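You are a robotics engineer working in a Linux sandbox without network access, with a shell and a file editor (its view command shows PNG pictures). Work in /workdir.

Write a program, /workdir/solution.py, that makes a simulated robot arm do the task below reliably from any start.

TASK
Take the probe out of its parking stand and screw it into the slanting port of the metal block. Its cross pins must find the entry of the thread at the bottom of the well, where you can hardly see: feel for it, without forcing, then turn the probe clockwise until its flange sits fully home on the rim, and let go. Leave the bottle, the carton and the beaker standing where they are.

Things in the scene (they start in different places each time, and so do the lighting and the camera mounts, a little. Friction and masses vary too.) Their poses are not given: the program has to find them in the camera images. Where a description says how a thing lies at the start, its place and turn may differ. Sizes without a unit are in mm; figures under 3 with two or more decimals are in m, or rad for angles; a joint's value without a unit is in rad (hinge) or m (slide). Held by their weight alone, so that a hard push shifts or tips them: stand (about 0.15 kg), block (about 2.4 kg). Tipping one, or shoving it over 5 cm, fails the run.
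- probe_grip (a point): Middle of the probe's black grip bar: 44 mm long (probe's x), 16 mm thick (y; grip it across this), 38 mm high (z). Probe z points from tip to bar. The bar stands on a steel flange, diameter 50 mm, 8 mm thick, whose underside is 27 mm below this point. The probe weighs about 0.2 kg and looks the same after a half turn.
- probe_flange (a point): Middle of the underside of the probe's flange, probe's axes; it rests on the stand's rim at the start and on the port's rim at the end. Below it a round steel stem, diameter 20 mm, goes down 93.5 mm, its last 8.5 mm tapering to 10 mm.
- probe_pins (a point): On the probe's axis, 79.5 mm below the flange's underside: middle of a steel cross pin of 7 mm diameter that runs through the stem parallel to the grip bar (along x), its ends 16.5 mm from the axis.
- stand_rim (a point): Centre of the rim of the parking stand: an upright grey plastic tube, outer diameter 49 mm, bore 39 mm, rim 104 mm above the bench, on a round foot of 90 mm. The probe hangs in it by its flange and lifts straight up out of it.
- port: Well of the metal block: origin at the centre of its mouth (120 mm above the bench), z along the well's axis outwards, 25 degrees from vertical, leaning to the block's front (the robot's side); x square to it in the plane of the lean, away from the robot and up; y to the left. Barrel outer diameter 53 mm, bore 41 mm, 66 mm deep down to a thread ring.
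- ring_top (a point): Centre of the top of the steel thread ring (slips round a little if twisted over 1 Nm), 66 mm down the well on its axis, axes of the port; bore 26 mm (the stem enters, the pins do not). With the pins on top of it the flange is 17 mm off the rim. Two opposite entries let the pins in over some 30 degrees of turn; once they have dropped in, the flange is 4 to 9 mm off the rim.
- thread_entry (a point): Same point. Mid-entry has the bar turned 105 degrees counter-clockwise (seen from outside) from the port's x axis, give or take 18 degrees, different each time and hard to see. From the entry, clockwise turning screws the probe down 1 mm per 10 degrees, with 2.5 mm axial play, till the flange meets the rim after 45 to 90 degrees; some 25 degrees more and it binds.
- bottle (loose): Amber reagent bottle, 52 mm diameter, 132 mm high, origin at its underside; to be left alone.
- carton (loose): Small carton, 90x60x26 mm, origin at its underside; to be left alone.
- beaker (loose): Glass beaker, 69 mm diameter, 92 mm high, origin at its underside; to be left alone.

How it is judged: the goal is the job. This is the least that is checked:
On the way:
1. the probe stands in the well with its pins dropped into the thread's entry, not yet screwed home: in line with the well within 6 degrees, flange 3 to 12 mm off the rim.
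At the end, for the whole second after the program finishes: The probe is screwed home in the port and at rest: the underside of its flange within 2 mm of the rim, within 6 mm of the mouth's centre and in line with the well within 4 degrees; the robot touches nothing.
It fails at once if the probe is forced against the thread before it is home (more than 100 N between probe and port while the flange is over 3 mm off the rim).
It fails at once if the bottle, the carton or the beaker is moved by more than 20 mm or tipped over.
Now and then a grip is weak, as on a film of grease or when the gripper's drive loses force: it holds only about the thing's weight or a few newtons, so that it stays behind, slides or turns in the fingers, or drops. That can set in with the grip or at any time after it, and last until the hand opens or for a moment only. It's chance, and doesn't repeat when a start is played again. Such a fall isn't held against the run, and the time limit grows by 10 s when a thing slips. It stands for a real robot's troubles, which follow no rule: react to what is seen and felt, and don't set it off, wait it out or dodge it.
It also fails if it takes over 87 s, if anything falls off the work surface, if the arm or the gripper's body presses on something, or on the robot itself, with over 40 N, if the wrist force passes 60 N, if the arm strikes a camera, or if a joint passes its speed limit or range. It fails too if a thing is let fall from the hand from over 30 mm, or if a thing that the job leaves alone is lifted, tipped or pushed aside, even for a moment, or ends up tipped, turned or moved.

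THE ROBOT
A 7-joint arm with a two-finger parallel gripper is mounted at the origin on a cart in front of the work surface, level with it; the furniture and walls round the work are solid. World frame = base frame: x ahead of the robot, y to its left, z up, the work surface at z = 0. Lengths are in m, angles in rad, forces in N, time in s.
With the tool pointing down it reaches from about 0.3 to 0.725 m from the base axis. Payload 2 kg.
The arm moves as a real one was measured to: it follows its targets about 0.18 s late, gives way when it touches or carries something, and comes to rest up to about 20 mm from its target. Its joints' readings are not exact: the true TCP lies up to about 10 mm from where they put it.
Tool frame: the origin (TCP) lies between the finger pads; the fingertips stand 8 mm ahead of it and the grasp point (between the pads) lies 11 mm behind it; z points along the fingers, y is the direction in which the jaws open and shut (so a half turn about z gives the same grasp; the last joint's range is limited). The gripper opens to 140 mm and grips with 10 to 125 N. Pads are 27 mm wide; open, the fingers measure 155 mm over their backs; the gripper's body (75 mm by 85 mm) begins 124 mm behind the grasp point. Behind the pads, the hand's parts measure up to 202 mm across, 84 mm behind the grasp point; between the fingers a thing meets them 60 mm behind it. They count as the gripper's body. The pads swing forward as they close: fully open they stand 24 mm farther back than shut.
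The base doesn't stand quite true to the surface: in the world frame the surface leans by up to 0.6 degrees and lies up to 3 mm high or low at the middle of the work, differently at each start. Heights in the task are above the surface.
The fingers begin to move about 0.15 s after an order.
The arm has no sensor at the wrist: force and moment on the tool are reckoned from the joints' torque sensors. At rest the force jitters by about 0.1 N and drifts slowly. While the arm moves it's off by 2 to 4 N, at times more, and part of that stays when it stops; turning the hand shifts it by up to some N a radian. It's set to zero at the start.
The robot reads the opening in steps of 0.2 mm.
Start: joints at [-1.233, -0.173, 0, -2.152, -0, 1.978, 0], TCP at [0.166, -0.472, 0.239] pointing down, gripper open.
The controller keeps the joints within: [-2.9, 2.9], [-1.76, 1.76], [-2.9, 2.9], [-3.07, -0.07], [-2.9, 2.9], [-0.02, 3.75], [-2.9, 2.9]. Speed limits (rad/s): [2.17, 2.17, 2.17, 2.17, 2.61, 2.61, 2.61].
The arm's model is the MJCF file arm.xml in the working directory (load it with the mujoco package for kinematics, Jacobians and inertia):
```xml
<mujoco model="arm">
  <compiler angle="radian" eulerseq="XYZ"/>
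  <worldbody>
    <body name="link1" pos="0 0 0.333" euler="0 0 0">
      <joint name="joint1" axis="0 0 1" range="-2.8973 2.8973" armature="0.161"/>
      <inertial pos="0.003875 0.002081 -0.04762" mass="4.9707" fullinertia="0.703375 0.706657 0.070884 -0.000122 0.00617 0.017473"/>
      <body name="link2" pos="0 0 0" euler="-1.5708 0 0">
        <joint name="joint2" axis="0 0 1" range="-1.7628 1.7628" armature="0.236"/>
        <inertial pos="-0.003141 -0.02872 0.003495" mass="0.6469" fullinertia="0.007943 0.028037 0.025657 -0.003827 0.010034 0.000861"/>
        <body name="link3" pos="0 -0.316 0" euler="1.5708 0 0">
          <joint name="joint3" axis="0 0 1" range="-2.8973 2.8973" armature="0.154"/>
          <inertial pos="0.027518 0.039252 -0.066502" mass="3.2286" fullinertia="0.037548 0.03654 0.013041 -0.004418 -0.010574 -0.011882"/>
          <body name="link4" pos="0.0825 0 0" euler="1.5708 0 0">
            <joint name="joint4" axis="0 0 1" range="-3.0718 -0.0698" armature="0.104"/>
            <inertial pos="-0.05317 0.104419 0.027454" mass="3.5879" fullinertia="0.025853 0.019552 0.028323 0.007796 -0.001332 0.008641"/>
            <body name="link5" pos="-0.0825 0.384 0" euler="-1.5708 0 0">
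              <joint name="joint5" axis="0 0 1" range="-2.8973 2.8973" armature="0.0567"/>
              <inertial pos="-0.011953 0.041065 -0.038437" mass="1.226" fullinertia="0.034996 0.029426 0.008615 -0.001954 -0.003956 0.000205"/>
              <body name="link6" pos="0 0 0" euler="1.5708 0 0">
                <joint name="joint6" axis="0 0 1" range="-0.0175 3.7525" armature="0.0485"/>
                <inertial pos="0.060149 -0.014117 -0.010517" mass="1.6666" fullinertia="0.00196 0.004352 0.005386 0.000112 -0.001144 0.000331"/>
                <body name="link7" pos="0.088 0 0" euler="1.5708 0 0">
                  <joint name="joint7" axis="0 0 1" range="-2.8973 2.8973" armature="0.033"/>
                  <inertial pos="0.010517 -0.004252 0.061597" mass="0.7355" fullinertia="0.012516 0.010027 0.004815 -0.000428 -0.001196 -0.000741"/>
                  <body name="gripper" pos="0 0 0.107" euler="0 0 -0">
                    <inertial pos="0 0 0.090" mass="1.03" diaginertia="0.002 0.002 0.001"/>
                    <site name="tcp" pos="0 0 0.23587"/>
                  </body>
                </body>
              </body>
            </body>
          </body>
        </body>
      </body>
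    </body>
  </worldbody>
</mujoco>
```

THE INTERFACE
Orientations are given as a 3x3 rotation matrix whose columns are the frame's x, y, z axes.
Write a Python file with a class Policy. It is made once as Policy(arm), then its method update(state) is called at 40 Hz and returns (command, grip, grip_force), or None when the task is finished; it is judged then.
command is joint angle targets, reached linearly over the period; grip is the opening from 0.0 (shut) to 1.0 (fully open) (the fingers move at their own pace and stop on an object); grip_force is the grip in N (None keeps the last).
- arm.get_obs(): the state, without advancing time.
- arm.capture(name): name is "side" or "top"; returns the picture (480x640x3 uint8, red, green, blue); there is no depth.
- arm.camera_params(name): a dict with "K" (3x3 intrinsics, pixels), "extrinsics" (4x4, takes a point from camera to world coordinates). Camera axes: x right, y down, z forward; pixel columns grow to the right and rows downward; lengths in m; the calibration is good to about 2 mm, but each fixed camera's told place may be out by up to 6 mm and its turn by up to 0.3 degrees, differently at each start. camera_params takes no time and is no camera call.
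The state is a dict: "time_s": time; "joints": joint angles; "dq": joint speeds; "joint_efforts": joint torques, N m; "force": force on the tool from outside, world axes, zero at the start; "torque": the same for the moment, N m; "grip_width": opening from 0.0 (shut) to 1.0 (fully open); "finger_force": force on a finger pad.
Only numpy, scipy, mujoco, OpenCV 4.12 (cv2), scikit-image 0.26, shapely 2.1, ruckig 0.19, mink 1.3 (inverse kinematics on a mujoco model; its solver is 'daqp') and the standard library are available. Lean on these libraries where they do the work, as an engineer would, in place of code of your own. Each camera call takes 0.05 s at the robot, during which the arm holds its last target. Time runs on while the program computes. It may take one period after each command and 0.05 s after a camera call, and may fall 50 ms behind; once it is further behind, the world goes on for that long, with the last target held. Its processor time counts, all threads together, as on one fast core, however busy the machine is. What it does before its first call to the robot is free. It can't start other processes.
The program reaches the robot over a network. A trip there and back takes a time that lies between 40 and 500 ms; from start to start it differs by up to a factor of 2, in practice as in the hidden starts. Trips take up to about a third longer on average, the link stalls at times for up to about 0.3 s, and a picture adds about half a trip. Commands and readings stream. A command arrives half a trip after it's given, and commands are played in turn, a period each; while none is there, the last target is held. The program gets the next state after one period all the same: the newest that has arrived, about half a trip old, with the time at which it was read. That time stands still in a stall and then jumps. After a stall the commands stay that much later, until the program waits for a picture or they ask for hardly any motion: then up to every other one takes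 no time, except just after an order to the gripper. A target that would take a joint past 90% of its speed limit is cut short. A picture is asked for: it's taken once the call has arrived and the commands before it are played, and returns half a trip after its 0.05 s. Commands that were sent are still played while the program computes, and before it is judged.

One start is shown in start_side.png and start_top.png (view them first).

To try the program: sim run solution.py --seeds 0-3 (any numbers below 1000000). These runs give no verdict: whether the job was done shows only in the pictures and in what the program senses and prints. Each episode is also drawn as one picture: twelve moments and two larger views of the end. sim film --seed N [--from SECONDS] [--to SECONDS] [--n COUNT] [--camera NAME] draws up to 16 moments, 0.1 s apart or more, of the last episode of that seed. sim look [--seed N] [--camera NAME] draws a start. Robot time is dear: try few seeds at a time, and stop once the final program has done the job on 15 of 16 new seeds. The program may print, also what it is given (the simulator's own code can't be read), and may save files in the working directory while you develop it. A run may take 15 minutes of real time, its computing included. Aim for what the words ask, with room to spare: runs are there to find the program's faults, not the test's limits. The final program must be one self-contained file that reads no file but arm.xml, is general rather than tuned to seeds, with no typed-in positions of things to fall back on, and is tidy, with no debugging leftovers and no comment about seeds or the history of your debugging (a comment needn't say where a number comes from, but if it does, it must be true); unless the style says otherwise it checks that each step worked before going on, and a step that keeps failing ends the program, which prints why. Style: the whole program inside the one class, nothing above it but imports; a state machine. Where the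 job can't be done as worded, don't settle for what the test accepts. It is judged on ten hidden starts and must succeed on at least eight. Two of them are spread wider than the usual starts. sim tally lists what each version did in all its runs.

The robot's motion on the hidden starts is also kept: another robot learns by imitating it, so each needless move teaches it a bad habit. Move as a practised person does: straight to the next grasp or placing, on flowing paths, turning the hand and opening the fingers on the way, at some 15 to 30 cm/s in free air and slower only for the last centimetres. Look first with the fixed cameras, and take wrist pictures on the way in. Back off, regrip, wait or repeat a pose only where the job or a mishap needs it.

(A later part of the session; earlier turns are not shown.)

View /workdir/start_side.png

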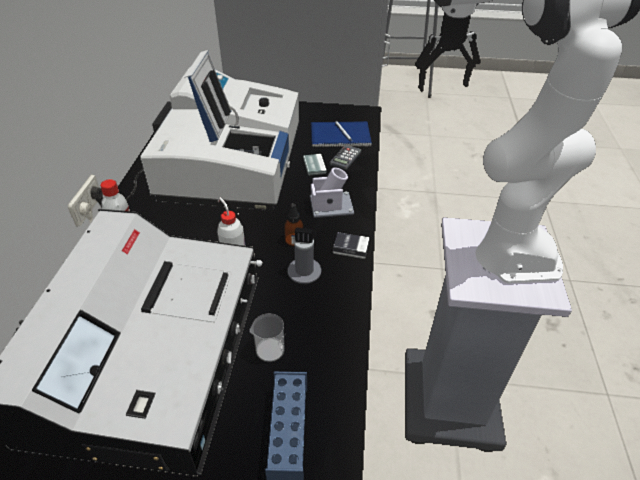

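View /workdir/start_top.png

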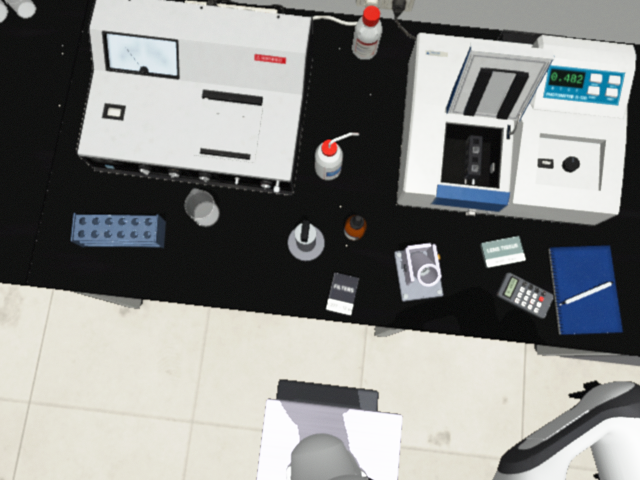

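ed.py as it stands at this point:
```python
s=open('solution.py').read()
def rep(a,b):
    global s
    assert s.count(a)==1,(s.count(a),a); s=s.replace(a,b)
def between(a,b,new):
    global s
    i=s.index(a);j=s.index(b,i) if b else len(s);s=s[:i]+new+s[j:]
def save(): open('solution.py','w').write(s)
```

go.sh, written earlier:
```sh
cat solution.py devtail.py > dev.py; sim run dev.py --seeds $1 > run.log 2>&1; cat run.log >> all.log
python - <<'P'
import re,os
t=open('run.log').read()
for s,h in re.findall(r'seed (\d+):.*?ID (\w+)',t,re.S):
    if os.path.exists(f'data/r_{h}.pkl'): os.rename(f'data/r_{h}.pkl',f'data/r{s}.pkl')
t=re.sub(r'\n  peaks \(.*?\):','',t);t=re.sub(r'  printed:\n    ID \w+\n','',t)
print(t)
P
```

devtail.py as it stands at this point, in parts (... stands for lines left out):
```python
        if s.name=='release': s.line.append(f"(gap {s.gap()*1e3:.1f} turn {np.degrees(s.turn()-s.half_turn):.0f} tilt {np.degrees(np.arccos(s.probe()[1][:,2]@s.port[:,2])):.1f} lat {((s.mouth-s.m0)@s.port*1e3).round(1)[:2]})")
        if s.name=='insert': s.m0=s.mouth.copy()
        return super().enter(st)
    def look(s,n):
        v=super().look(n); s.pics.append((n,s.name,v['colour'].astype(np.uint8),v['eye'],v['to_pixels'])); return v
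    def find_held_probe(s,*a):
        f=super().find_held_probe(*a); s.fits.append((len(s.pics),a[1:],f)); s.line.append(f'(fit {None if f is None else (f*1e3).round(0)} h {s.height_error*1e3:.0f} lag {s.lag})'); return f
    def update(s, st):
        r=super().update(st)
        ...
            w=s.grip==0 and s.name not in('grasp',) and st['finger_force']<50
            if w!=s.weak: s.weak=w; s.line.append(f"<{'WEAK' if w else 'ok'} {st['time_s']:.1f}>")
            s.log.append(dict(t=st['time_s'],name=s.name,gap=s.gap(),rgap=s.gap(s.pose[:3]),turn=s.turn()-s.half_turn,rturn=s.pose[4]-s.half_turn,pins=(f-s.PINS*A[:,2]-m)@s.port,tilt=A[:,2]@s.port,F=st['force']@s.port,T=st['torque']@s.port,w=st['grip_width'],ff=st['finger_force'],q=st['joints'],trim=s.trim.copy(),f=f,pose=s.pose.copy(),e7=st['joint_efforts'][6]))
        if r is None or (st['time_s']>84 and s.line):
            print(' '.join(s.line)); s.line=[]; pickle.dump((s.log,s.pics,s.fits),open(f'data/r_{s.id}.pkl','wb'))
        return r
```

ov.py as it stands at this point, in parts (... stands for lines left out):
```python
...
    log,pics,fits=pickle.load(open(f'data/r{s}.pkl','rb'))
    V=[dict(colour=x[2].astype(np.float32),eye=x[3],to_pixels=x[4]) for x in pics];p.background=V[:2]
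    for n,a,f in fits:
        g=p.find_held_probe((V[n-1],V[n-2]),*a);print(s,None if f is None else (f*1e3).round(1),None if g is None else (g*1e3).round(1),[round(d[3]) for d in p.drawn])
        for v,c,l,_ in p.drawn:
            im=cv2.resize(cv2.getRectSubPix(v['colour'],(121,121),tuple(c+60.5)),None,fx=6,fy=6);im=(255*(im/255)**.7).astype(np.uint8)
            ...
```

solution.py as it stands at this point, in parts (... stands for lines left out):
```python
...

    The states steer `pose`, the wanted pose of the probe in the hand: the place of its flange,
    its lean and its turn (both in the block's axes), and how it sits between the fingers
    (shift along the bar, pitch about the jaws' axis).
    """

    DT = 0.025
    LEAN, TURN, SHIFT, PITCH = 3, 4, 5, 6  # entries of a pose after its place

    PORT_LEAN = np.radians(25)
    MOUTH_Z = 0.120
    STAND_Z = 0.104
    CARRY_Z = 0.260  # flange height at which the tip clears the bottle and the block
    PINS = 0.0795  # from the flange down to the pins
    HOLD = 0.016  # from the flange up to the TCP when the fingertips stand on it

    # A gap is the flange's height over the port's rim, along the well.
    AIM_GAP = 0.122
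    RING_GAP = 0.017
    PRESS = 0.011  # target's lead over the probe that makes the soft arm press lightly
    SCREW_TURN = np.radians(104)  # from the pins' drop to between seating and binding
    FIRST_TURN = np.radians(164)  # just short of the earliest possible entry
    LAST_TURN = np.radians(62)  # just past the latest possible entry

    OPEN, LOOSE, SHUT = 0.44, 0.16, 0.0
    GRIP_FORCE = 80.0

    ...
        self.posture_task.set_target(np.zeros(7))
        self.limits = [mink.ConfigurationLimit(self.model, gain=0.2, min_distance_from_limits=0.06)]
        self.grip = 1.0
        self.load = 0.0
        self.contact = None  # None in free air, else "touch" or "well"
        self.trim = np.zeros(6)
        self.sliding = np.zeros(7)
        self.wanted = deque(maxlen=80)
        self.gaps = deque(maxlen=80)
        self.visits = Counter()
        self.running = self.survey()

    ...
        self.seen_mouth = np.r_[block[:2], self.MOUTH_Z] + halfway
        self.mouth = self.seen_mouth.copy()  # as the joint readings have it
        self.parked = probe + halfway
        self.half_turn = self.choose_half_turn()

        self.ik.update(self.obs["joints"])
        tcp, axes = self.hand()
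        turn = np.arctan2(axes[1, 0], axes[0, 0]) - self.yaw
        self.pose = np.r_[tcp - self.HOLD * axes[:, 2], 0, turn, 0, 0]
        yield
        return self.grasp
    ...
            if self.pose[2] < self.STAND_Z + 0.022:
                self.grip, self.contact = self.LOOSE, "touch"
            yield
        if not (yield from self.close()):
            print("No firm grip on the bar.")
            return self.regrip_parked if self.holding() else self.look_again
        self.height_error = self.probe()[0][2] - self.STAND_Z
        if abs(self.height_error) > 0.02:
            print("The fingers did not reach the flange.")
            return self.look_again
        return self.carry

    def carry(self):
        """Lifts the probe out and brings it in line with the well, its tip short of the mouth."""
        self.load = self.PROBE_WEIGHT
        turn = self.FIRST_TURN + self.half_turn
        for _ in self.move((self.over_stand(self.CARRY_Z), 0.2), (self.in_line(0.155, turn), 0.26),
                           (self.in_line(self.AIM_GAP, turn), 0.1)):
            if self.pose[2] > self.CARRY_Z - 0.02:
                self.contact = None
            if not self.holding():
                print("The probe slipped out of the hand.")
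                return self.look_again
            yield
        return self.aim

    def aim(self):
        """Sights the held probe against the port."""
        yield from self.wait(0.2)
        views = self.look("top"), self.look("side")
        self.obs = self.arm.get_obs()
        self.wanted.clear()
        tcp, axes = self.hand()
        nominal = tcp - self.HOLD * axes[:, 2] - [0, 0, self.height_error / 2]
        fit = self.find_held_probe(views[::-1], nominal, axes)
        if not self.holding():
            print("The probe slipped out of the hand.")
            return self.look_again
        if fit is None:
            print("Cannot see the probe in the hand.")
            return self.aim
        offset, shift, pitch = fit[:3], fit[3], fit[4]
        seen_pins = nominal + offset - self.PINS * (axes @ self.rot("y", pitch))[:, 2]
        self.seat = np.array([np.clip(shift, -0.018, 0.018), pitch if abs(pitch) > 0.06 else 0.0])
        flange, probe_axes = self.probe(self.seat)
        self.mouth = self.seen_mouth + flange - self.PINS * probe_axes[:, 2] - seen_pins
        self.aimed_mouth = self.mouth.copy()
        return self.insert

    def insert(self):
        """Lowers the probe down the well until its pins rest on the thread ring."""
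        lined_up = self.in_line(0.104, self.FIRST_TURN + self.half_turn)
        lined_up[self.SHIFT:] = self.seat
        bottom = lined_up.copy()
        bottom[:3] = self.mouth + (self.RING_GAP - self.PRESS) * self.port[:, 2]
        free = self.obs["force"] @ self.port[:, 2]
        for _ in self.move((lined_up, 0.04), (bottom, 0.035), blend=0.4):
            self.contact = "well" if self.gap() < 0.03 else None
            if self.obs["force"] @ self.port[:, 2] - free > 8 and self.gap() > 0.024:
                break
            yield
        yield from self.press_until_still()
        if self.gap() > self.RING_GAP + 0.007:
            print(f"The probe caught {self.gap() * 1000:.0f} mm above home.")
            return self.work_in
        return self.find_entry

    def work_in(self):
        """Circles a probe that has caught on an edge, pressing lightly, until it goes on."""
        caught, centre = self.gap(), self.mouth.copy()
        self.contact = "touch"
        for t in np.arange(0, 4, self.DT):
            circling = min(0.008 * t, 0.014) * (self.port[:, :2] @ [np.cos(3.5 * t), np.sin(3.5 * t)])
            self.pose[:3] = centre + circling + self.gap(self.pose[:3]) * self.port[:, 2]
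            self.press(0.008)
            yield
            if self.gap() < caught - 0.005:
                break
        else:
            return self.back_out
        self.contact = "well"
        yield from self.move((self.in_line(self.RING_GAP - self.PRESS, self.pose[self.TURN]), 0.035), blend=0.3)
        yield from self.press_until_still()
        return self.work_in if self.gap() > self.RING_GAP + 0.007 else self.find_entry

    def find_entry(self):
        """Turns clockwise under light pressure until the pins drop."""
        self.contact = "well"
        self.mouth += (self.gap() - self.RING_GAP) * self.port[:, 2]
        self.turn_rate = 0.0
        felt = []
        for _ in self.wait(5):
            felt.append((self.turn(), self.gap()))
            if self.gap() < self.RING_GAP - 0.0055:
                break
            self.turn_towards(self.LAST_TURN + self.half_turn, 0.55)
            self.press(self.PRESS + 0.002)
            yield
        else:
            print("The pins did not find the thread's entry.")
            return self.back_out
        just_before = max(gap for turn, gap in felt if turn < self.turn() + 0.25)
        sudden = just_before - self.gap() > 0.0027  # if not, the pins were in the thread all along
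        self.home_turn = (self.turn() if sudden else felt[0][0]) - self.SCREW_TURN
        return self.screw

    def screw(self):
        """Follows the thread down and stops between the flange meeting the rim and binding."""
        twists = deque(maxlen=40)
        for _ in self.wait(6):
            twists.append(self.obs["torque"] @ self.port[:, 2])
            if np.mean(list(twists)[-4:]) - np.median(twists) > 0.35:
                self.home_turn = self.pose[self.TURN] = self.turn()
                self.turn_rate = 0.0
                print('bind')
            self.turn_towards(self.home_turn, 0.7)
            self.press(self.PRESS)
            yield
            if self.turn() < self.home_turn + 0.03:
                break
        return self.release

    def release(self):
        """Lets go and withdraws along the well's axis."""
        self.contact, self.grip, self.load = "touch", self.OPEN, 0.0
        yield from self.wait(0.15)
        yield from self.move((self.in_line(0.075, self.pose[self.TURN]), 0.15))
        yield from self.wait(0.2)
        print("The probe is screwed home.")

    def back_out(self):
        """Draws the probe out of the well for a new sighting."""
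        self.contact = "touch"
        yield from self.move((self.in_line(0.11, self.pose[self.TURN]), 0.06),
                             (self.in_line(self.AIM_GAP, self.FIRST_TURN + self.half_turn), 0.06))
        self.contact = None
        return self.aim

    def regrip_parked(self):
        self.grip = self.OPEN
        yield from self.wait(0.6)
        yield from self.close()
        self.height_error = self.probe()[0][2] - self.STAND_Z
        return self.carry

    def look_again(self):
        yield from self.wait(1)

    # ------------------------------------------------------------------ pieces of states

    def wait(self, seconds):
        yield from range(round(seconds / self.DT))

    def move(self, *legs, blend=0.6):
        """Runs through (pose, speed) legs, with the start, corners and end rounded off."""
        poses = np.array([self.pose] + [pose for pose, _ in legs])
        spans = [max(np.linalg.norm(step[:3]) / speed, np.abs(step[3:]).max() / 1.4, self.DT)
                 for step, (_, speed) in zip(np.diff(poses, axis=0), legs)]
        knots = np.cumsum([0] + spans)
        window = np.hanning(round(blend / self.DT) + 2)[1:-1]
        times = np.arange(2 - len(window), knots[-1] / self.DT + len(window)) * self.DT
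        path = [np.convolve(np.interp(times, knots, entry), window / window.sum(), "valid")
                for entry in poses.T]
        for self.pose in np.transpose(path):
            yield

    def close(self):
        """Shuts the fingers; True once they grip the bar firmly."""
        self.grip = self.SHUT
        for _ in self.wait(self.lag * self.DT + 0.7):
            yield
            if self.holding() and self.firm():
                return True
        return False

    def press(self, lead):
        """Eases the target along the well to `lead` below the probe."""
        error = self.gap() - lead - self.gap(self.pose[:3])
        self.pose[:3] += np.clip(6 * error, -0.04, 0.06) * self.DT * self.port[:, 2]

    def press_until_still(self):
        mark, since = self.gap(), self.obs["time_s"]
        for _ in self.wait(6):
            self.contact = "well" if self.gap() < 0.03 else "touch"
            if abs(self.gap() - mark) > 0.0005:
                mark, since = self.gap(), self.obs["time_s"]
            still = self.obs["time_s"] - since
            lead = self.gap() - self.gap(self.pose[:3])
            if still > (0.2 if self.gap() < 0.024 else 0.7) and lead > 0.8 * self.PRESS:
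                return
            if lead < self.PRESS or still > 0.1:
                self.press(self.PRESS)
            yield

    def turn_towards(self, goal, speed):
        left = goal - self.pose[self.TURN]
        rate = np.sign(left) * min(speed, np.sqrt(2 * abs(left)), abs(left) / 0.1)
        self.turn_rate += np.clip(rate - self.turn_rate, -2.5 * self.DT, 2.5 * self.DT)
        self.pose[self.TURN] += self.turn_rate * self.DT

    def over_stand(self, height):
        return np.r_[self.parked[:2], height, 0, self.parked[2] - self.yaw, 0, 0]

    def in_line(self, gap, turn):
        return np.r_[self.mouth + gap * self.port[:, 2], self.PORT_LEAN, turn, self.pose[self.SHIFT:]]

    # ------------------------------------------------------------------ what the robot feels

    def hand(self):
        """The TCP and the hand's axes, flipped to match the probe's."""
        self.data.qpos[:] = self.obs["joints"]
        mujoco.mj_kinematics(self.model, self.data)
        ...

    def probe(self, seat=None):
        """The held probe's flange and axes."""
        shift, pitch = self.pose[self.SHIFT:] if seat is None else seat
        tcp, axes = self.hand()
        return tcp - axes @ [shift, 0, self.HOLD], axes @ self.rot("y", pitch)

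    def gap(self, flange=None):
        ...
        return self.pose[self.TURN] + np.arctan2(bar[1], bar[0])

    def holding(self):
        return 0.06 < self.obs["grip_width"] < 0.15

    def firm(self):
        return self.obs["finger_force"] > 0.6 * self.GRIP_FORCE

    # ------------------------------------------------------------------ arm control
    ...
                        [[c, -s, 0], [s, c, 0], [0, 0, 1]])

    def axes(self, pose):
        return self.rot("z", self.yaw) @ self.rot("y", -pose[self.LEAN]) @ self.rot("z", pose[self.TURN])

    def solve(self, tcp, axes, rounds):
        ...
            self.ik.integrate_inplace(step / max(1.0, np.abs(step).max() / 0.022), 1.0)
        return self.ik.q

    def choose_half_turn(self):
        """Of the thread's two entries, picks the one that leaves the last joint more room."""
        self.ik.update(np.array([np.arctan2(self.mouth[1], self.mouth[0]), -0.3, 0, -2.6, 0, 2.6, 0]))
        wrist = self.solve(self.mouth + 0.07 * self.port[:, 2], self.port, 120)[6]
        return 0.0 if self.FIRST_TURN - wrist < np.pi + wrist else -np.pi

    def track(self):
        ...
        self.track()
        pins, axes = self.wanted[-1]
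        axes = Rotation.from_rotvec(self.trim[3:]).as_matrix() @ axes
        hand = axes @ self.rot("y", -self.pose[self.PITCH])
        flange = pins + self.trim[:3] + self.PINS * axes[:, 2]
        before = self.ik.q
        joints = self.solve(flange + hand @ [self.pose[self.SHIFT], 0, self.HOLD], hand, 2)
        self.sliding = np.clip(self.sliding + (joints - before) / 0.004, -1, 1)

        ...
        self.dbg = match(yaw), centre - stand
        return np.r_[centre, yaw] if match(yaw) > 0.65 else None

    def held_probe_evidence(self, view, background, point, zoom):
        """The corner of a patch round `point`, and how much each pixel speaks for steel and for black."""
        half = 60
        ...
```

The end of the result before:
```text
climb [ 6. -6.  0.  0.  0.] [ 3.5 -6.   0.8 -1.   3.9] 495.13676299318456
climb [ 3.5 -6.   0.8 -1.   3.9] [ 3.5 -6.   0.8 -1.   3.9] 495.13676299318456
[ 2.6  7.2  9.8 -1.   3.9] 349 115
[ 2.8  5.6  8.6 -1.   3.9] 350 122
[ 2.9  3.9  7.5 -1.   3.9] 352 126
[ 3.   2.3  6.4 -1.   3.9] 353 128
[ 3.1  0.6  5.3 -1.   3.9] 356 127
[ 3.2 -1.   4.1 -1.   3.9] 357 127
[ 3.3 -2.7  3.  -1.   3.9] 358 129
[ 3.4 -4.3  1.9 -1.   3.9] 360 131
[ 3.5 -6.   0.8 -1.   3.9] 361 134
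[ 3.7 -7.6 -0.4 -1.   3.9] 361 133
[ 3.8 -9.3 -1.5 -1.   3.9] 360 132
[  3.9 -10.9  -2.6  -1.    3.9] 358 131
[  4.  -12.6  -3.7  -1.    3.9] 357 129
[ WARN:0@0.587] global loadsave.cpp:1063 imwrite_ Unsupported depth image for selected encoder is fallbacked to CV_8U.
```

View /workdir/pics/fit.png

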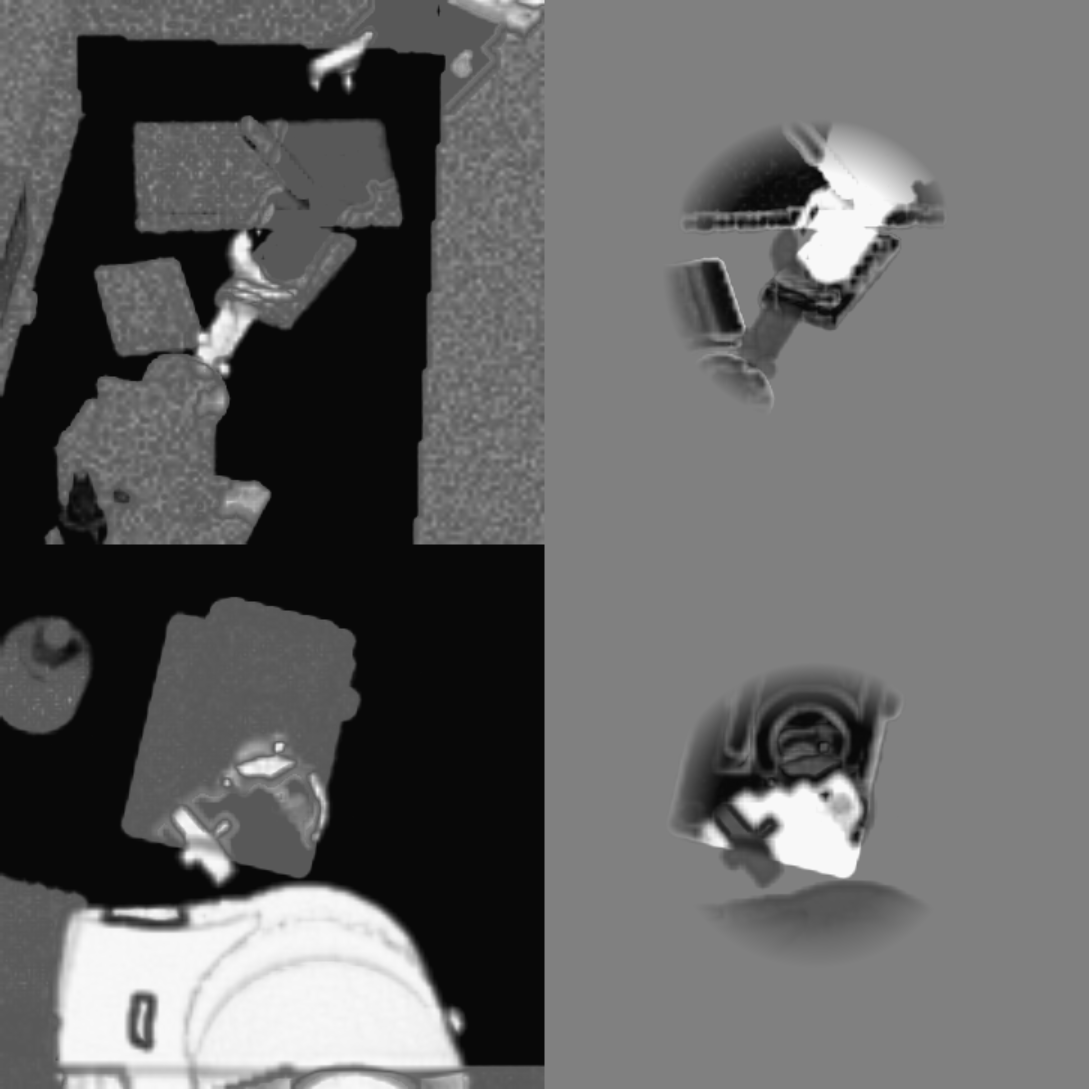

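```bash
cd /workdir; python - <<'E'
from ed import *
rep("(shift along the bar, pitch about the jaws' axis).","(shift along the bar, pitch about the jaws' axis, slide out along the fingers).")
rep("LEAN, TURN, SHIFT, PITCH = 3, 4, 5, 6  #","TURN, SEAT = 4, slice(5, 8)  #")
rep("CARRY_Z = 0.260","CARRY_Z = 0.270");rep("AIM_GAP = 0.122","AIM_GAP = 0.128")
between("    SCREW_TURN =","    FIRST_TURN","    MOST_TURN = np.radians(122)  # from the pins' drop; any more would twist the block\n")
rep("OPEN, LOOSE, SHUT = 0.44, 0.16, 0.0","OPEN, CLEAR, LOOSE, SHUT = 0.44, 0.27, 0.16, 0.0")
rep("        self.gaps = deque(maxlen=80)\n","")
between("        if not (yield from self.close()):","    # ------------------------------------------------------------------ pieces",'''        if not (yield from self.close()):
            print("No firm grip on the bar.")
            return self.look_again
        flange = self.probe()[0]
        self.height_error = flange[2] - self.STAND_Z
        if abs(self.height_error) > 0.02:
            print("The fingers did not reach the flange.")
            return self.look_again
        return self.carry

    def carry(self):
        """Lifts the probe out and brings it in line with the well, its tip short of the mouth."""
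        self.load = self.PROBE_WEIGHT
        for _ in self.move((self.over_stand(self.CARRY_Z), 0.2), (self.in_line(0.16, self.first_turn), 0.26),
                           (self.in_line(self.AIM_GAP, self.first_turn), 0.1)):
            if self.pose[2] > self.CARRY_Z - 0.02:
                self.contact = None
            if not self.holding():
                print("The probe slipped out of the hand.")
                flange = self.probe()[0]
                in_stand = flange[2] < self.STAND_Z + 0.11 and self.visits["grasp"] == 1
                return self.grasp if in_stand else self.look_again
            yield
        return self.aim

    def aim(self):
        """Sights the held probe against the port, which takes out the arm's and cameras' errors."""
        yield from self.wait(0.2)
        views = self.look("side"), self.look("top")
        self.obs = self.arm.get_obs()
        self.wanted.clear()
        if not self.holding():
            print("The probe slipped out of the hand.")
            return self.look_again
        tcp, hand = self.hand()
        tips = tcp - self.HOLD * hand[:, 2]
        fit = self.find_held_probe(views, tips - [0, 0, self.height_error / 2], hand)
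        if fit is None:
            print("Cannot see the probe in the hand.")
            return self.aim
        seen_pins, self.seat = fit
        flange, axes = self.probe(self.seat)
        self.mouth = self.seen_mouth + flange - self.PINS * axes[:, 2] - seen_pins
        self.aimed_mouth = self.mouth.copy()
        return self.insert

    def insert(self):
        """Lowers the probe down the well, stopping short if it meets resistance."""
        lined_up = self.in_line(0.104, self.first_turn, self.seat)
        bottom = self.in_line(self.RING_GAP - self.PRESS, self.first_turn, self.seat)
        free = self.obs["force"] @ self.port[:, 2]
        for _ in self.move((lined_up, 0.045), (bottom, 0.035), blend=0.4):
            self.contact = "well" if self.gap() < 0.03 else None
            if not self.holding() or self.obs["force"] @ self.port[:, 2] - free > 8:
                break
            yield
        return self.settle

    def settle(self):
        """Presses lightly until the probe stops, and checks that its pins rest on the thread ring."""
        if self.holding():
            yield from self.press_until_still()
        if not self.holding():
            print("The probe slipped out of the hand.")
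            return self.look_again
        shift, pitch, slide = self.pose[self.SEAT]
        if slide > 0.003 and self.gap() < self.RING_GAP - slide / 2:
            print("The probe has slid back against the fingertips.")
            self.contact = "touch"
            yield from self.move((self.in_line(self.RING_GAP - self.PRESS, self.pose[self.TURN], [shift, 0, 0]), 0.04))
            return self.settle
        if self.gap() > self.RING_GAP + 0.008:
            print(f"The probe caught {self.gap() * 1000:.0f} mm above home.")
            return self.work_in
        if self.gap() < -0.03:
            print("The probe missed the well.")
            return self.back_out
        return self.find_entry

    def work_in(self):
        """Circles a probe that has caught on an edge, pressing lightly, until it goes on."""
        caught = self.gap()
        self.contact = "touch"
        for t in np.arange(0, 4.5, self.DT):
            circling = min(0.009 * t, 0.015) * (self.port[:, :2] @ [np.cos(3.5 * t), np.sin(3.5 * t)])
            self.pose[:3] = self.mouth + circling + self.gap(self.pose[:3]) * self.port[:, 2]
            self.press(0.008)
            yield
            if self.gap() < caught - 0.005:
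                break
        else:
            return self.back_out
        self.contact = "well"
        yield from self.move((self.in_line(self.RING_GAP - self.PRESS, self.pose[self.TURN]), 0.035), blend=0.3)
        return self.settle

    def find_entry(self):
        """Turns clockwise under light pressure until the pins drop."""
        self.contact = "well"
        self.mouth += (self.gap() - self.RING_GAP) * self.port[:, 2]
        self.turn_rate = 0.0
        felt = []
        for _ in self.wait(5):
            felt.append((self.turn(), self.gap()))
            if self.gap() < self.RING_GAP - 0.0055:
                break
            self.turn_towards(self.first_turn - self.SEARCH_TURN, 0.55)
            self.press(self.PRESS + 0.002)
            if not (yield from self.keep_grip()):
                return self.look_again
        else:
            print("The pins did not find the thread's entry.")
            return self.back_out
        just_before = max(gap for turn, gap in felt if turn < self.turn() + 0.25)
        sudden = just_before - self.gap() > 0.0027  # if not, the pins were in the thread all along
        self.entry_turn = self.turn() if sudden else felt[0][0]
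        return self.screw

    def screw(self):
        """Follows the thread down until turning sinks the probe no more: the flange is on the rim."""
        felt, twists = [], deque(maxlen=40)
        limit = self.entry_turn - self.MOST_TURN
        for _ in self.wait(8):
            turn, gap = self.turn(), self.gap()
            felt.append((turn, gap))
            twists.append(self.obs["torque"] @ self.port[:, 2])
            sunk = max(earlier for at, earlier in felt if at < turn + np.radians(9)) - gap
            seated = gap < 0.003 and sunk < 0.0004 and turn < self.entry_turn - np.radians(60)
            if gap < 0.005 and np.mean(list(twists)[-4:]) - np.median(twists) > 0.4:
                self.pose[self.TURN] = turn  # the thread binds
                break
            if abs(self.turn_rate) < 0.01 and turn < self.pose[self.TURN] + 0.04 and (seated or turn < limit + 0.05):
                break
            nearly_home = self.pose[self.TURN] < self.entry_turn - np.radians(75)
            self.turn_towards(limit, 0.0 if seated else 0.35 if nearly_home else 0.7)
            self.press(self.PRESS)
            if not (yield from self.keep_grip()):
                return None
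        if self.gap() > 0.0035:
            print(f"Giving up: the thread goes no further, with the flange {self.gap() * 1000:.1f} mm off the rim.")
        else:
            print("The probe is screwed home.")
        return self.release

    def release(self):
        """Eases off, lets go and withdraws along the well's axis."""
        self.contact = "touch"
        home, turn = self.gap(), self.pose[self.TURN]
        for _ in self.move((self.in_line(home + 0.003, turn), 0.035), (self.in_line(home + 0.075, turn), 0.15),
                           blend=0.4):
            if self.gap(self.pose[:3]) > home - 0.006:
                self.grip, self.load = self.OPEN, 0.0
            yield
        yield from self.wait(0.2)

    def back_out(self):
        """Draws the probe out of the well for a new sighting."""
        self.contact = "touch"
        resting = self.obs["force"] @ self.port[:, 2]
        for _ in self.move((self.in_line(self.gap() + 0.002, self.first_turn), 0.03),
                           (self.in_line(self.AIM_GAP, self.first_turn), 0.05)):
            if resting - self.obs["force"] @ self.port[:, 2] > 25:
                print("Giving up: the probe is stuck in the well.")
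                return self.release
            yield
        self.contact = None
        return self.aim

    def look_again(self):
        """Takes the empty hand out of the top camera's way and looks where the probe is."""
        self.grip, self.load, self.contact = self.OPEN, 0.0, "touch"
        raised = self.pose.copy()
        raised[:3] += max(0.0, 0.23 - raised[2]) * self.axes(raised)[:, 2]
        bearing = np.arctan2(self.mouth[1], self.mouth[0])
        aside = self.in_line(0.17, self.first_turn, np.zeros(3))
        aside[1] += 0.04 * np.sign(self.mouth[1] - self.parked[1])
        yield from self.move((raised, 0.15), (aside, 0.25))
        self.contact = None
        yield from self.wait(0.2)
        views = self.look("side"), self.look("top")
        self.wanted.clear()
        parked = self.find_probe(views[1])
        if parked is not None:
            self.parked = parked
            return self.grasp
        self.fallen = self.find_probe_in_well(views)
        if self.fallen is not None:
            return self.grasp_in_well
        print("Giving up: the probe is neither in its stand nor in the well.")
        return None

    def grasp_in_well(self):
        """Grips a probe that leans loose in the well, and stands it in line on the thread ring."""
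        above, landed = self.fallen.copy(), self.fallen.copy()
        above[:3] += 0.06 * self.axes(self.fallen)[:, 2]
        landed[:3] -= 0.006 * self.axes(self.fallen)[:, 2]
        for _ in self.move((above, 0.15), (landed, 0.05)):
            if np.linalg.norm(self.pose[:3] - landed[:3]) < 0.028:
                self.grip, self.contact = self.LOOSE, "touch"
            yield
        if not (yield from self.close()):
            print("No firm grip on the bar.")
            return self.look_again
        self.load = self.PROBE_WEIGHT
        return self.back_out

''')
rep("        bearing = np.arctan2(self.mouth[1], self.mouth[0])\n","")
rep("    LAST_TURN = np.radians(62)  # just past the latest possible entry","    SEARCH_TURN = np.radians(95)  # on to just past the latest")
rep("self.half_turn = self.choose_half_turn()","self.first_turn = self.choose_first_turn()")
rep("def choose_half_turn","def choose_first_turn")
rep("return 0.0 if self.FIRST_TURN - wrist < np.pi + wrist else -np.pi","return self.FIRST_TURN - (0.0 if self.FIRST_TURN - wrist < np.pi + wrist else np.pi)")
between("    def close(self)","    def press(self",'''    def close(self):
        """Shuts the fingers, anew if they grip weakly; True once they hold the bar firmly."""
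        for _ in range(3):
            self.grip = self.SHUT
            for _ in self.wait(self.lag * self.DT + 0.7):
                yield
                if self.holding() and self.firm():
                    return True
            if not self.holding():
                break
            self.grip = self.CLEAR
            yield from self.wait(0.5)
        return False

    def keep_grip(self):
        """Passes one period in the well, or grips anew if the grip stays weak; False if that fails."""
        self.weak_for = 0.0 if self.firm() and self.holding() else self.weak_for + self.DT
        yield
        if self.weak_for < 0.3:
            return True
        print("The grip is weak: gripping anew.")
        self.grip, self.turn_rate, self.weak_for = self.CLEAR, 0.0, 0.0
        yield from self.wait(0.6)
        if (yield from self.close()):
            return True
        print("No firm grip on the bar.")
        return False

''')
between("    def over_stand","    # ------------------------------------------------------------------ what",'''    def over_stand(self, height):
        return np.r_[self.parked[:2], height, 0, self.parked[2] - self.yaw, 0, 0, 0]

    def in_line(self, gap, turn, seat=None):
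        seat = self.pose[self.SEAT] if seat is None else seat
        return np.r_[self.mouth + gap * self.port[:, 2], self.PORT_LEAN, turn, seat]

''')
rep("0, turn, 0, 0]","0, turn, 0, 0, 0]")
rep("shift, pitch = self.pose[self.SHIFT:] if","shift, pitch, slide = self.pose[self.SEAT] if")
rep("[shift, 0, self.HOLD], axes","[shift, 0, self.HOLD + slide], axes")
rep("-pose[self.LEAN]","-pose[self.LEAN]");rep("TURN, SEAT = 4,","LEAN, TURN, SEAT = 3, 4,")
rep('''        hand = axes @ self.rot("y", -self.pose[self.PITCH])''','''        shift, pitch, slide = self.pose[self.SEAT]
        hand = axes @ self.rot("y", -pitch)''')
rep("[self.pose[self.SHIFT], 0, self.HOLD]","[shift, 0, self.HOLD + slide]")
rep('return 0.06 < self.obs["grip_width"] < 0.15','return self.obs["grip_width"] > 0.05')
rep('return self.obs["finger_force"] > 0.6 * self.GRIP_FORCE','return self.obs["finger_force"] > 0.5 * self.GRIP_FORCE and self.obs["grip_width"] < 0.14')
between("    def held_probe_evidence",None,'''    def probe_evidence(self, view, background, flange):
        """The corner of a patch round the flange, and how much each pixel speaks for steel and black."""
        half = 60
        centre = np.rint(self.project(view, flange))
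        now, before = (cv2.resize(cv2.getRectSubPix(v["colour"], (2 * half + 1,) * 2, tuple(centre)),
                                  None, fx=self.ZOOM, fy=self.ZOOM) for v in (view, background))
        change = np.linalg.norm(now - before, axis=2)
        change /= np.maximum(cv2.dilate(change, np.ones((9, 9))), 35)
        shadow = np.clip((now * before).sum(2) / ((before ** 2).sum(2) + 1), 0.45, 1)[..., None]
        change *= 0.5 + 0.5 * np.clip(np.linalg.norm(now - shadow * before, axis=2) / 8, 0, 1)
        dark = np.quantile(before, 0.15) + 15
        grey = now.mean(axis=2) - dark
        light = np.clip(grey / np.maximum(cv2.dilate(grey, np.ones((7, 7))) - 10, 30), 0, 1)
        was_light = np.clip((before.mean(axis=2) - dark - 10) / 25, 0, 1)
        steel = light * (change - 0.25) - (1 - light) * (0.75 - 0.5 * was_light)
        black = light * (0.5 * change - 0.75) + (1 - light) * 0.75 * was_light
        radius = np.hypot(*(np.indices(grey.shape, np.float32) / self.ZOOM - half))
        return centre - half - 0.5, steel, black * np.clip((24 - radius) / 8, 0, 1)

    def outline_scorer(self, views, near):
        """A function that rates how well a probe, and a hand on it, explain what is new in the views."""
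        steel, black, ring = 1, 2, self.circle
        pin = ring(0.0035, 0, 8)[:, [2, 0, 1]] - [0, 0, self.PINS]
        probe_parts = [(steel, np.vstack([ring(0.01, 0, 16), ring(0.01, -0.085, 16), ring(0.005, -0.0935, 8)])),
                       (steel, np.vstack([pin + [0.0165, 0, 0], pin - [0.0165, 0, 0]])),
                       (steel, np.vstack([ring(0.025, 0, 24), ring(0.025, 0.008, 24)])),
                       (black, self.corners((0.022, 0.008, 0.008), (0.022, 0.008, 0.046)))]
        hand_parts = [self.corners((0.0135, 0.014, 0.008), (0.0135, 0.014, 0.073)),
                      self.corners((0.012, 0.016, 0.065), (0.012, 0.038, 0.095)),
                      self.corners((0.016, 0.022, 0.085), (0.016, 0.020, 0.16)),
                      self.corners((0.012, 0.040, 0.095), (0.012, 0.058, 0.16))]
        evidence = [self.probe_evidence(view, background, near) for view, background in zip(views, self.background)]

        def score(flange, axes, tips=None, hand=None):
            parts = [(kind, points @ axes.T + flange) for kind, points in probe_parts]
            if hand is None:
                parts = parts[2:]  # stem and pins are down the well
            else:
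                parts += [(black, points @ hand.T + tips) for points in hand_parts]
            totals = []
            self.drawn = []
            for view, (corner, is_steel, is_black) in zip(views, evidence):
                drawing = np.zeros(is_steel.shape, np.uint8)
                for kind, points in parts:
                    pixels = (self.project(view, points) - corner) * self.ZOOM - 0.5
                    cv2.fillConvexPoly(drawing, cv2.convexHull(np.int32(pixels * 16)), kind, shift=4)
                totals.append([is_steel[drawing == steel].sum(), is_black[drawing == black].sum()])
                self.drawn.append((view, corner, drawing, np.round(np.array(totals[-1]) / 9)))
            return np.array(totals) / self.ZOOM ** 2  # by view, then by material

        return score

    def find_held_probe(self, views, tips, hand):
        """Where the held probe's pins are and how it sits in the hand, or None."""
        outline = self.outline_scorer(views, tips)

        def placing(fit):
            shift, pitch, slide = fit[3:]
            flange = tips + fit[:3] - slide * hand[:, 2]
            return flange, hand @ self.rot("y", pitch), flange + hand @ [shift, 0, slide], hand

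        def score(fit):
            return outline(*placing(fit)).sum(axis=1) @ [1, 2] - 4 * np.log1p((fit[2] / 0.004) ** 2)

        def seated_score(fit):
            return score(np.r_[fit, 0, 0])

        span = np.arange(-0.03, 0.031, 0.006)
        fit = max((np.array([x, y, 0, 0]) for x in span for y in span), key=seated_score)
        fit = self.climb(seated_score, fit, 0.003)
        sight = np.r_[tips - views[0]["eye"], 0]
        sight /= np.linalg.norm(sight)
        fit = np.r_[max((self.climb(seated_score, fit + depth * sight, 0.003) for depth in (-0.011, 0, 0.011)),
                        key=seated_score), 0, 0]

        slipped = max((np.r_[fit[:3] * [1, share, 0] - 0.027 * pitch * hand[:, 0], fit[3] + 0.027 * pitch, pitch, slide]
                       for share in (0, 1) for pitch in np.arange(-0.4, 0.41, 0.1)
                       for slide in np.arange(0, 0.036, 0.005)), key=score)
        for _ in range(2):
            slipped = self.climb(score, slipped, [0.003, 0.003, 0.003, 0.003, 0.04, 0.003])
        if (slipped[5] > 0.004 or abs(slipped[4]) > 0.05) and score(slipped) > score(fit) + 15:
            fit = slipped
        self.dbg = fit, slipped, score(slipped) - score(fit)
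        if outline(*placing(fit))[0, 0] < 20:
            return None
        flange, axes = placing(fit)[:2]
        return flange - self.PINS * axes[:, 2], fit[3:]

    def find_probe_in_well(self, views):
        """The pose of a probe that stands loose on the thread ring, or None."""
        outline = self.outline_scorer(views, self.seen_mouth + self.RING_GAP * self.port[:, 2])

        def pose(fit):
            sideways, gap, lean, turn = fit
            pins = self.seen_mouth + self.port @ [0, sideways, gap - self.PINS]
            standing = np.r_[pins, lean, turn, 0, 0, 0]
            standing[:3] += self.PINS * self.axes(standing)[:, 2]
            return standing

        def score(fit):
            return outline(pose(fit)[:3], self.axes(pose(fit))).sum()

        fit = max((np.array([sideways, self.RING_GAP, self.PORT_LEAN + lean, self.first_turn + turn])
                   for sideways in (-0.007, 0, 0.007) for lean in (-0.1, 0, 0.1, 0.2)
                   for turn in np.arange(-0.9, 0.4, 0.3)), key=score)
        fit = self.climb(score, fit, [0.003, 0.003, 0.04, 0.1])
        self.dbg = fit, score(fit)
        if score(fit) < 80 or abs(fit[1] - self.RING_GAP) > 0.015:
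            return None
        return pose(fit) + np.r_[self.mouth - self.seen_mouth, np.zeros(5)]
''')
rep("    FLIP =","    ZOOM = 3  # of the picture patches in which outlines are drawn\n    FLIP =")
rep("        self.load = 0.0\n","        self.load = 0.0\n        self.weak_for = 0.0\n")
save()
t=open('devtail.py').read()
t=t.replace("    def look(s,n)","    half_turn=property(lambda s:s.first_turn-s.FIRST_TURN)\n    def find_probe_in_well(s,v):\n        r=super().find_probe_in_well(v); print('WELL',s.dbg); return r\n    def look(s,n)")
t=t.replace("(f*1e3).round(0)} h","(s.dbg[0]*1e3).round(0)} alt {(s.dbg[1][4:]*1e3).round()} {s.dbg[2]:.0f} st {s.drawn[0][3][0]} h")
t=t.replace("        if r is None or (","        if r is None: s.look('side'); s.log.append(dict(t=999,mouth=s.seen_mouth,port=s.port,turn=s.pose[4]))\n        if r is None or (")
open('devtail.py','w').write(t)
t=open('ov.py').read()
t=t[:t.index("print(s,None")]+"print(s,(p.dbg[0]*1e3).round(1),(p.dbg[1]*1e3).round(1),p.dbg[2],[d[3] for d in p.drawn])"+t[t.index("\n        for v,c,l"):]
open('ov.py','w').write(t)
E
time python ov.py 0 1 2 3 4; sh go.sh 5-12
```

```text
0 [2.9 2.9 6.8 4.2 0.  0. ] [ 2.8  3.3  7.3  3.7 16.3 -0.3] 2.8833951961423736 [array([ 61., 196.], dtype=float32), array([ 19., 203.], dtype=float32)]
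1 [-12.4   9.9  -1.7  -6.6   0.    0. ] [-12.4  10.   -1.4  -6.7   2.4   0.1] -0.010022524654345943 [array([113.,  27.], dtype=float32), array([20., 67.], dtype=float32)]
2 [-1.2 12.9 -0.5  8.8  0.   0. ] [-1.6 13.  -0.   9.2 -5.4  0.9] 0.5530823166417349 [array([ 28., 221.], dtype=float32), array([  3., 261.], dtype=float32)]
3 [-4.4 -2.  -0.6 -2.7  0.   0. ] [ -4.1  -2.1  -0.   -2.3 -14.5  -0. ] 3.6072366860755665 [array([111., 136.], dtype=float32), array([ 13., 146.], dtype=float32)]
4 [-1.2  7.8  0.8 -0.5  0.   0. ] [-1.3  8.   0.9 -1.1 14.3  0.3] 2.9126930948802965 [array([ 14., 147.], dtype=float32), array([ 23., 188.], dtype=float32)]
seed 5: stopped at 16.57 s: the program stopped with an error, or used up its computing time (16.57 s, 0.61 s of it while the program computed) {'wrist_N': 12.53, 'joint_speed': 0.42}
  printed:
    Traceback (most recent call last):
      File "/workdir/dev.py", line 78, in update
        next(self.running)
        ~~~~^^^^^^^^^^^^^^
    StopIteration: <bound method Policy.screw of <program.Policy object at 0x7f3cc7566120>>
    
    During handling of the above exception, another exception occurred:
    
    Traceback (most recent call last):
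      File "/workdir/dev.py", line 773, in update
        r=super().update(st)
      File "/workdir/dev.py", line 81, in update
        if not self.enter(ended.value):
               ~~~~~~~~~~^^^^^^^^^^^^^
      File "/workdir/dev.py", line 761, in enter
        if s.name=='screw': s.line.append(f'(drop {np.degrees(s.turn()-s.half_turn):.0f} goal {np.degrees(s.home_turn-s.half_turn):.0f})')
                                                                                                          ^^^^^^^^^^^
    AttributeError: 'Policy' object has no attribute 'home_turn'. Did you mean: 'half_turn'?
    ID cf725b
seed 6: stopped at 15.80 s: the program stopped with an error, or used up its computing time (15.8 s, 0.59 s of it while the program computed) {'wrist_N': 16.77, 'joint_speed': 0.39}
  printed:
    Traceback (most recent call last):
      File "/workdir/dev.py", line 78, in update
        next(self.running)
        ~~~~^^^^^^^^^^^^^^
    StopIteration: <bound method Policy.screw of <program.Policy object at 0x7f820a162120>>
    
    During handling of the above exception, another exception occurred:
    
    Traceback (most recent call last):
      File "/workdir/dev.py", line 773, in update
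        r=super().update(st)
      File "/workdir/dev.py", line 81, in update
        if not self.enter(ended.value):
               ~~~~~~~~~~^^^^^^^^^^^^^
      File "/workdir/dev.py", line 761, in enter
        if s.name=='screw': s.line.append(f'(drop {np.degrees(s.turn()-s.half_turn):.0f} goal {np.degrees(s.home_turn-s.half_turn):.0f})')
                                                                                                          ^^^^^^^^^^^
    AttributeError: 'Policy' object has no attribute 'home_turn'. Did you mean: 'half_turn'?
    ID ff83c7
seed 7: stopped at 17.47 s: the program stopped with an error, or used up its computing time (17.47 s, 0.6 s of it while the program computed) {'wrist_N': 14.8, 'joint_speed': 0.39}
  printed:
    Traceback (most recent call last):
      File "/workdir/dev.py", line 78, in update
        next(self.running)
        ~~~~^^^^^^^^^^^^^^
    StopIteration: <bound method Policy.screw of <program.Policy object at 0x7f027b2be120>>
    
    During handling of the above exception, another exception occurred:
    
    Traceback (most recent call last):
      File "/workdir/dev.py", line 773, in update
        r=super().update(st)
      File "/workdir/dev.py", line 81, in update
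        if not self.enter(ended.value):
               ~~~~~~~~~~^^^^^^^^^^^^^
      File "/workdir/dev.py", line 761, in enter
        if s.name=='screw': s.line.append(f'(drop {np.degrees(s.turn()-s.half_turn):.0f} goal {np.degrees(s.home_turn-s.half_turn):.0f})')
                                                                                                          ^^^^^^^^^^^
    AttributeError: 'Policy' object has no attribute 'home_turn'. Did you mean: 'half_turn'?
    ID 1edce1
seed 8: stopped at 29.36 s: the program stopped with an error, or used up its computing time (29.36 s, 0.68 s of it while the program computed) {'wrist_N': 13.81, 'joint_speed': 0.52}
  printed:
    Traceback (most recent call last):
      File "/workdir/dev.py", line 78, in update
        next(self.running)
        ~~~~^^^^^^^^^^^^^^
    StopIteration: <bound method Policy.screw of <program.Policy object at 0x7fcc8816a120>>
    
    During handling of the above exception, another exception occurred:
    
    Traceback (most recent call last):
      File "/workdir/dev.py", line 773, in update
        r=super().update(st)
      File "/workdir/dev.py", line 81, in update
        if not self.enter(ended.value):
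               ~~~~~~~~~~^^^^^^^^^^^^^
      File "/workdir/dev.py", line 761, in enter
        if s.name=='screw': s.line.append(f'(drop {np.degrees(s.turn()-s.half_turn):.0f} goal {np.degrees(s.home_turn-s.half_turn):.0f})')
                                                                                                          ^^^^^^^^^^^
    AttributeError: 'Policy' object has no attribute 'home_turn'. Did you mean: 'half_turn'?
    ID 1f175c
    The probe slipped out of the hand.
    The probe slipped out of the hand.
seed 9: stopped at 16.97 s: the program stopped with an error, or used up its computing time (16.97 s, 0.58 s of it while the program computed) {'wrist_N': 14.15, 'joint_speed': 0.45}
  printed:
    Traceback (most recent call last):
      File "/workdir/dev.py", line 78, in update
        next(self.running)
        ~~~~^^^^^^^^^^^^^^
    StopIteration: <bound method Policy.screw of <program.Policy object at 0x7ffa9dd62120>>
    
    During handling of the above exception, another exception occurred:
    
    Traceback (most recent call last):
      File "/workdir/dev.py", line 773, in update
        r=super().update(st)
      File "/workdir/dev.py", line 81, in update
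        if not self.enter(ended.value):
               ~~~~~~~~~~^^^^^^^^^^^^^
      File "/workdir/dev.py", line 761, in enter
        if s.name=='screw': s.line.append(f'(drop {np.degrees(s.turn()-s.half_turn):.0f} goal {np.degrees(s.home_turn-s.half_turn):.0f})')
                                                                                                          ^^^^^^^^^^^
    AttributeError: 'Policy' object has no attribute 'home_turn'. Did you mean: 'half_turn'?
    ID 41609d
seed 10: stopped at 20.22 s: the program stopped with an error, or used up its computing time (20.22 s, 0.53 s of it while the program computed) {'wrist_N': 15.59, 'joint_speed': 0.34}
  printed:
    Traceback (most recent call last):
      File "/workdir/dev.py", line 78, in update
        next(self.running)
        ~~~~^^^^^^^^^^^^^^
    StopIteration: <bound method Policy.screw of <program.Policy object at 0x7f5f248b2120>>
    
    During handling of the above exception, another exception occurred:
    
    Traceback (most recent call last):
      File "/workdir/dev.py", line 773, in update
        r=super().update(st)
      File "/workdir/dev.py", line 81, in update
        if not self.enter(ended.value):
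               ~~~~~~~~~~^^^^^^^^^^^^^
      File "/workdir/dev.py", line 761, in enter
        if s.name=='screw': s.line.append(f'(drop {np.degrees(s.turn()-s.half_turn):.0f} goal {np.degrees(s.home_turn-s.half_turn):.0f})')
                                                                                                          ^^^^^^^^^^^
    AttributeError: 'Policy' object has no attribute 'home_turn'. Did you mean: 'half_turn'?
    ID 12c9fd
    The probe slipped out of the hand.
seed 11: stopped at 16.97 s: the program stopped with an error, or used up its computing time (16.97 s, 0.6 s of it while the program computed) {'wrist_N': 13.24, 'joint_speed': 0.34}
  printed:
    Traceback (most recent call last):
      File "/workdir/dev.py", line 78, in update
        next(self.running)
        ~~~~^^^^^^^^^^^^^^
    StopIteration: <bound method Policy.screw of <program.Policy object at 0x7f081c16e120>>
    
    During handling of the above exception, another exception occurred:
    
    Traceback (most recent call last):
      File "/workdir/dev.py", line 773, in update
        r=super().update(st)
      File "/workdir/dev.py", line 81, in update
        if not self.enter(ended.value):
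               ~~~~~~~~~~^^^^^^^^^^^^^
      File "/workdir/dev.py", line 761, in enter
        if s.name=='screw': s.line.append(f'(drop {np.degrees(s.turn()-s.half_turn):.0f} goal {np.degrees(s.home_turn-s.half_turn):.0f})')
                                                                                                          ^^^^^^^^^^^
    AttributeError: 'Policy' object has no attribute 'home_turn'. Did you mean: 'half_turn'?
    ID c5547c
seed 12: stopped at 17.34 s: the program stopped with an error, or used up its computing time (17.34 s, 0.59 s of it while the program computed) {'wrist_N': 16.16, 'joint_speed': 0.48}
  printed:
    Traceback (most recent call last):
      File "/workdir/dev.py", line 78, in update
        next(self.running)
        ~~~~^^^^^^^^^^^^^^
    StopIteration: <bound method Policy.screw of <program.Policy object at 0x7f52af1b6120>>
    
    During handling of the above exception, another exception occurred:
    
    Traceback (most recent call last):
      File "/workdir/dev.py", line 773, in update
        r=super().update(st)
      File "/workdir/dev.py", line 81, in update
        if not self.enter(ended.value):
               ~~~~~~~~~~^^^^^^^^^^^^^
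      File "/workdir/dev.py", line 761, in enter
        if s.name=='screw': s.line.append(f'(drop {np.degrees(s.turn()-s.half_turn):.0f} goal {np.degrees(s.home_turn-s.half_turn):.0f})')
                                                                                                          ^^^^^^^^^^^
    AttributeError: 'Policy' object has no attribute 'home_turn'. Did you mean: 'half_turn'?
    ID a7de92
seed 5 drawn, picture: /workdir/pics/film_37_5.png
seed 6 drawn, picture: /workdir/pics/film_37_6.png
seed 7 drawn, picture: /workdir/pics/film_37_7.png
seed 8 drawn, picture: /workdir/pics/film_37_8.png
seed 9 drawn, picture: /workdir/pics/film_37_9.png
seed 10 drawn, picture: /workdir/pics/film_37_10.png
seed 11 drawn, picture: /workdir/pics/film_37_11.png
seed 12 drawn, picture: /workdir/pics/film_37_12.png
8 run


real	0m2.548s
user	0m3.043s
sys	0m0.096s
```

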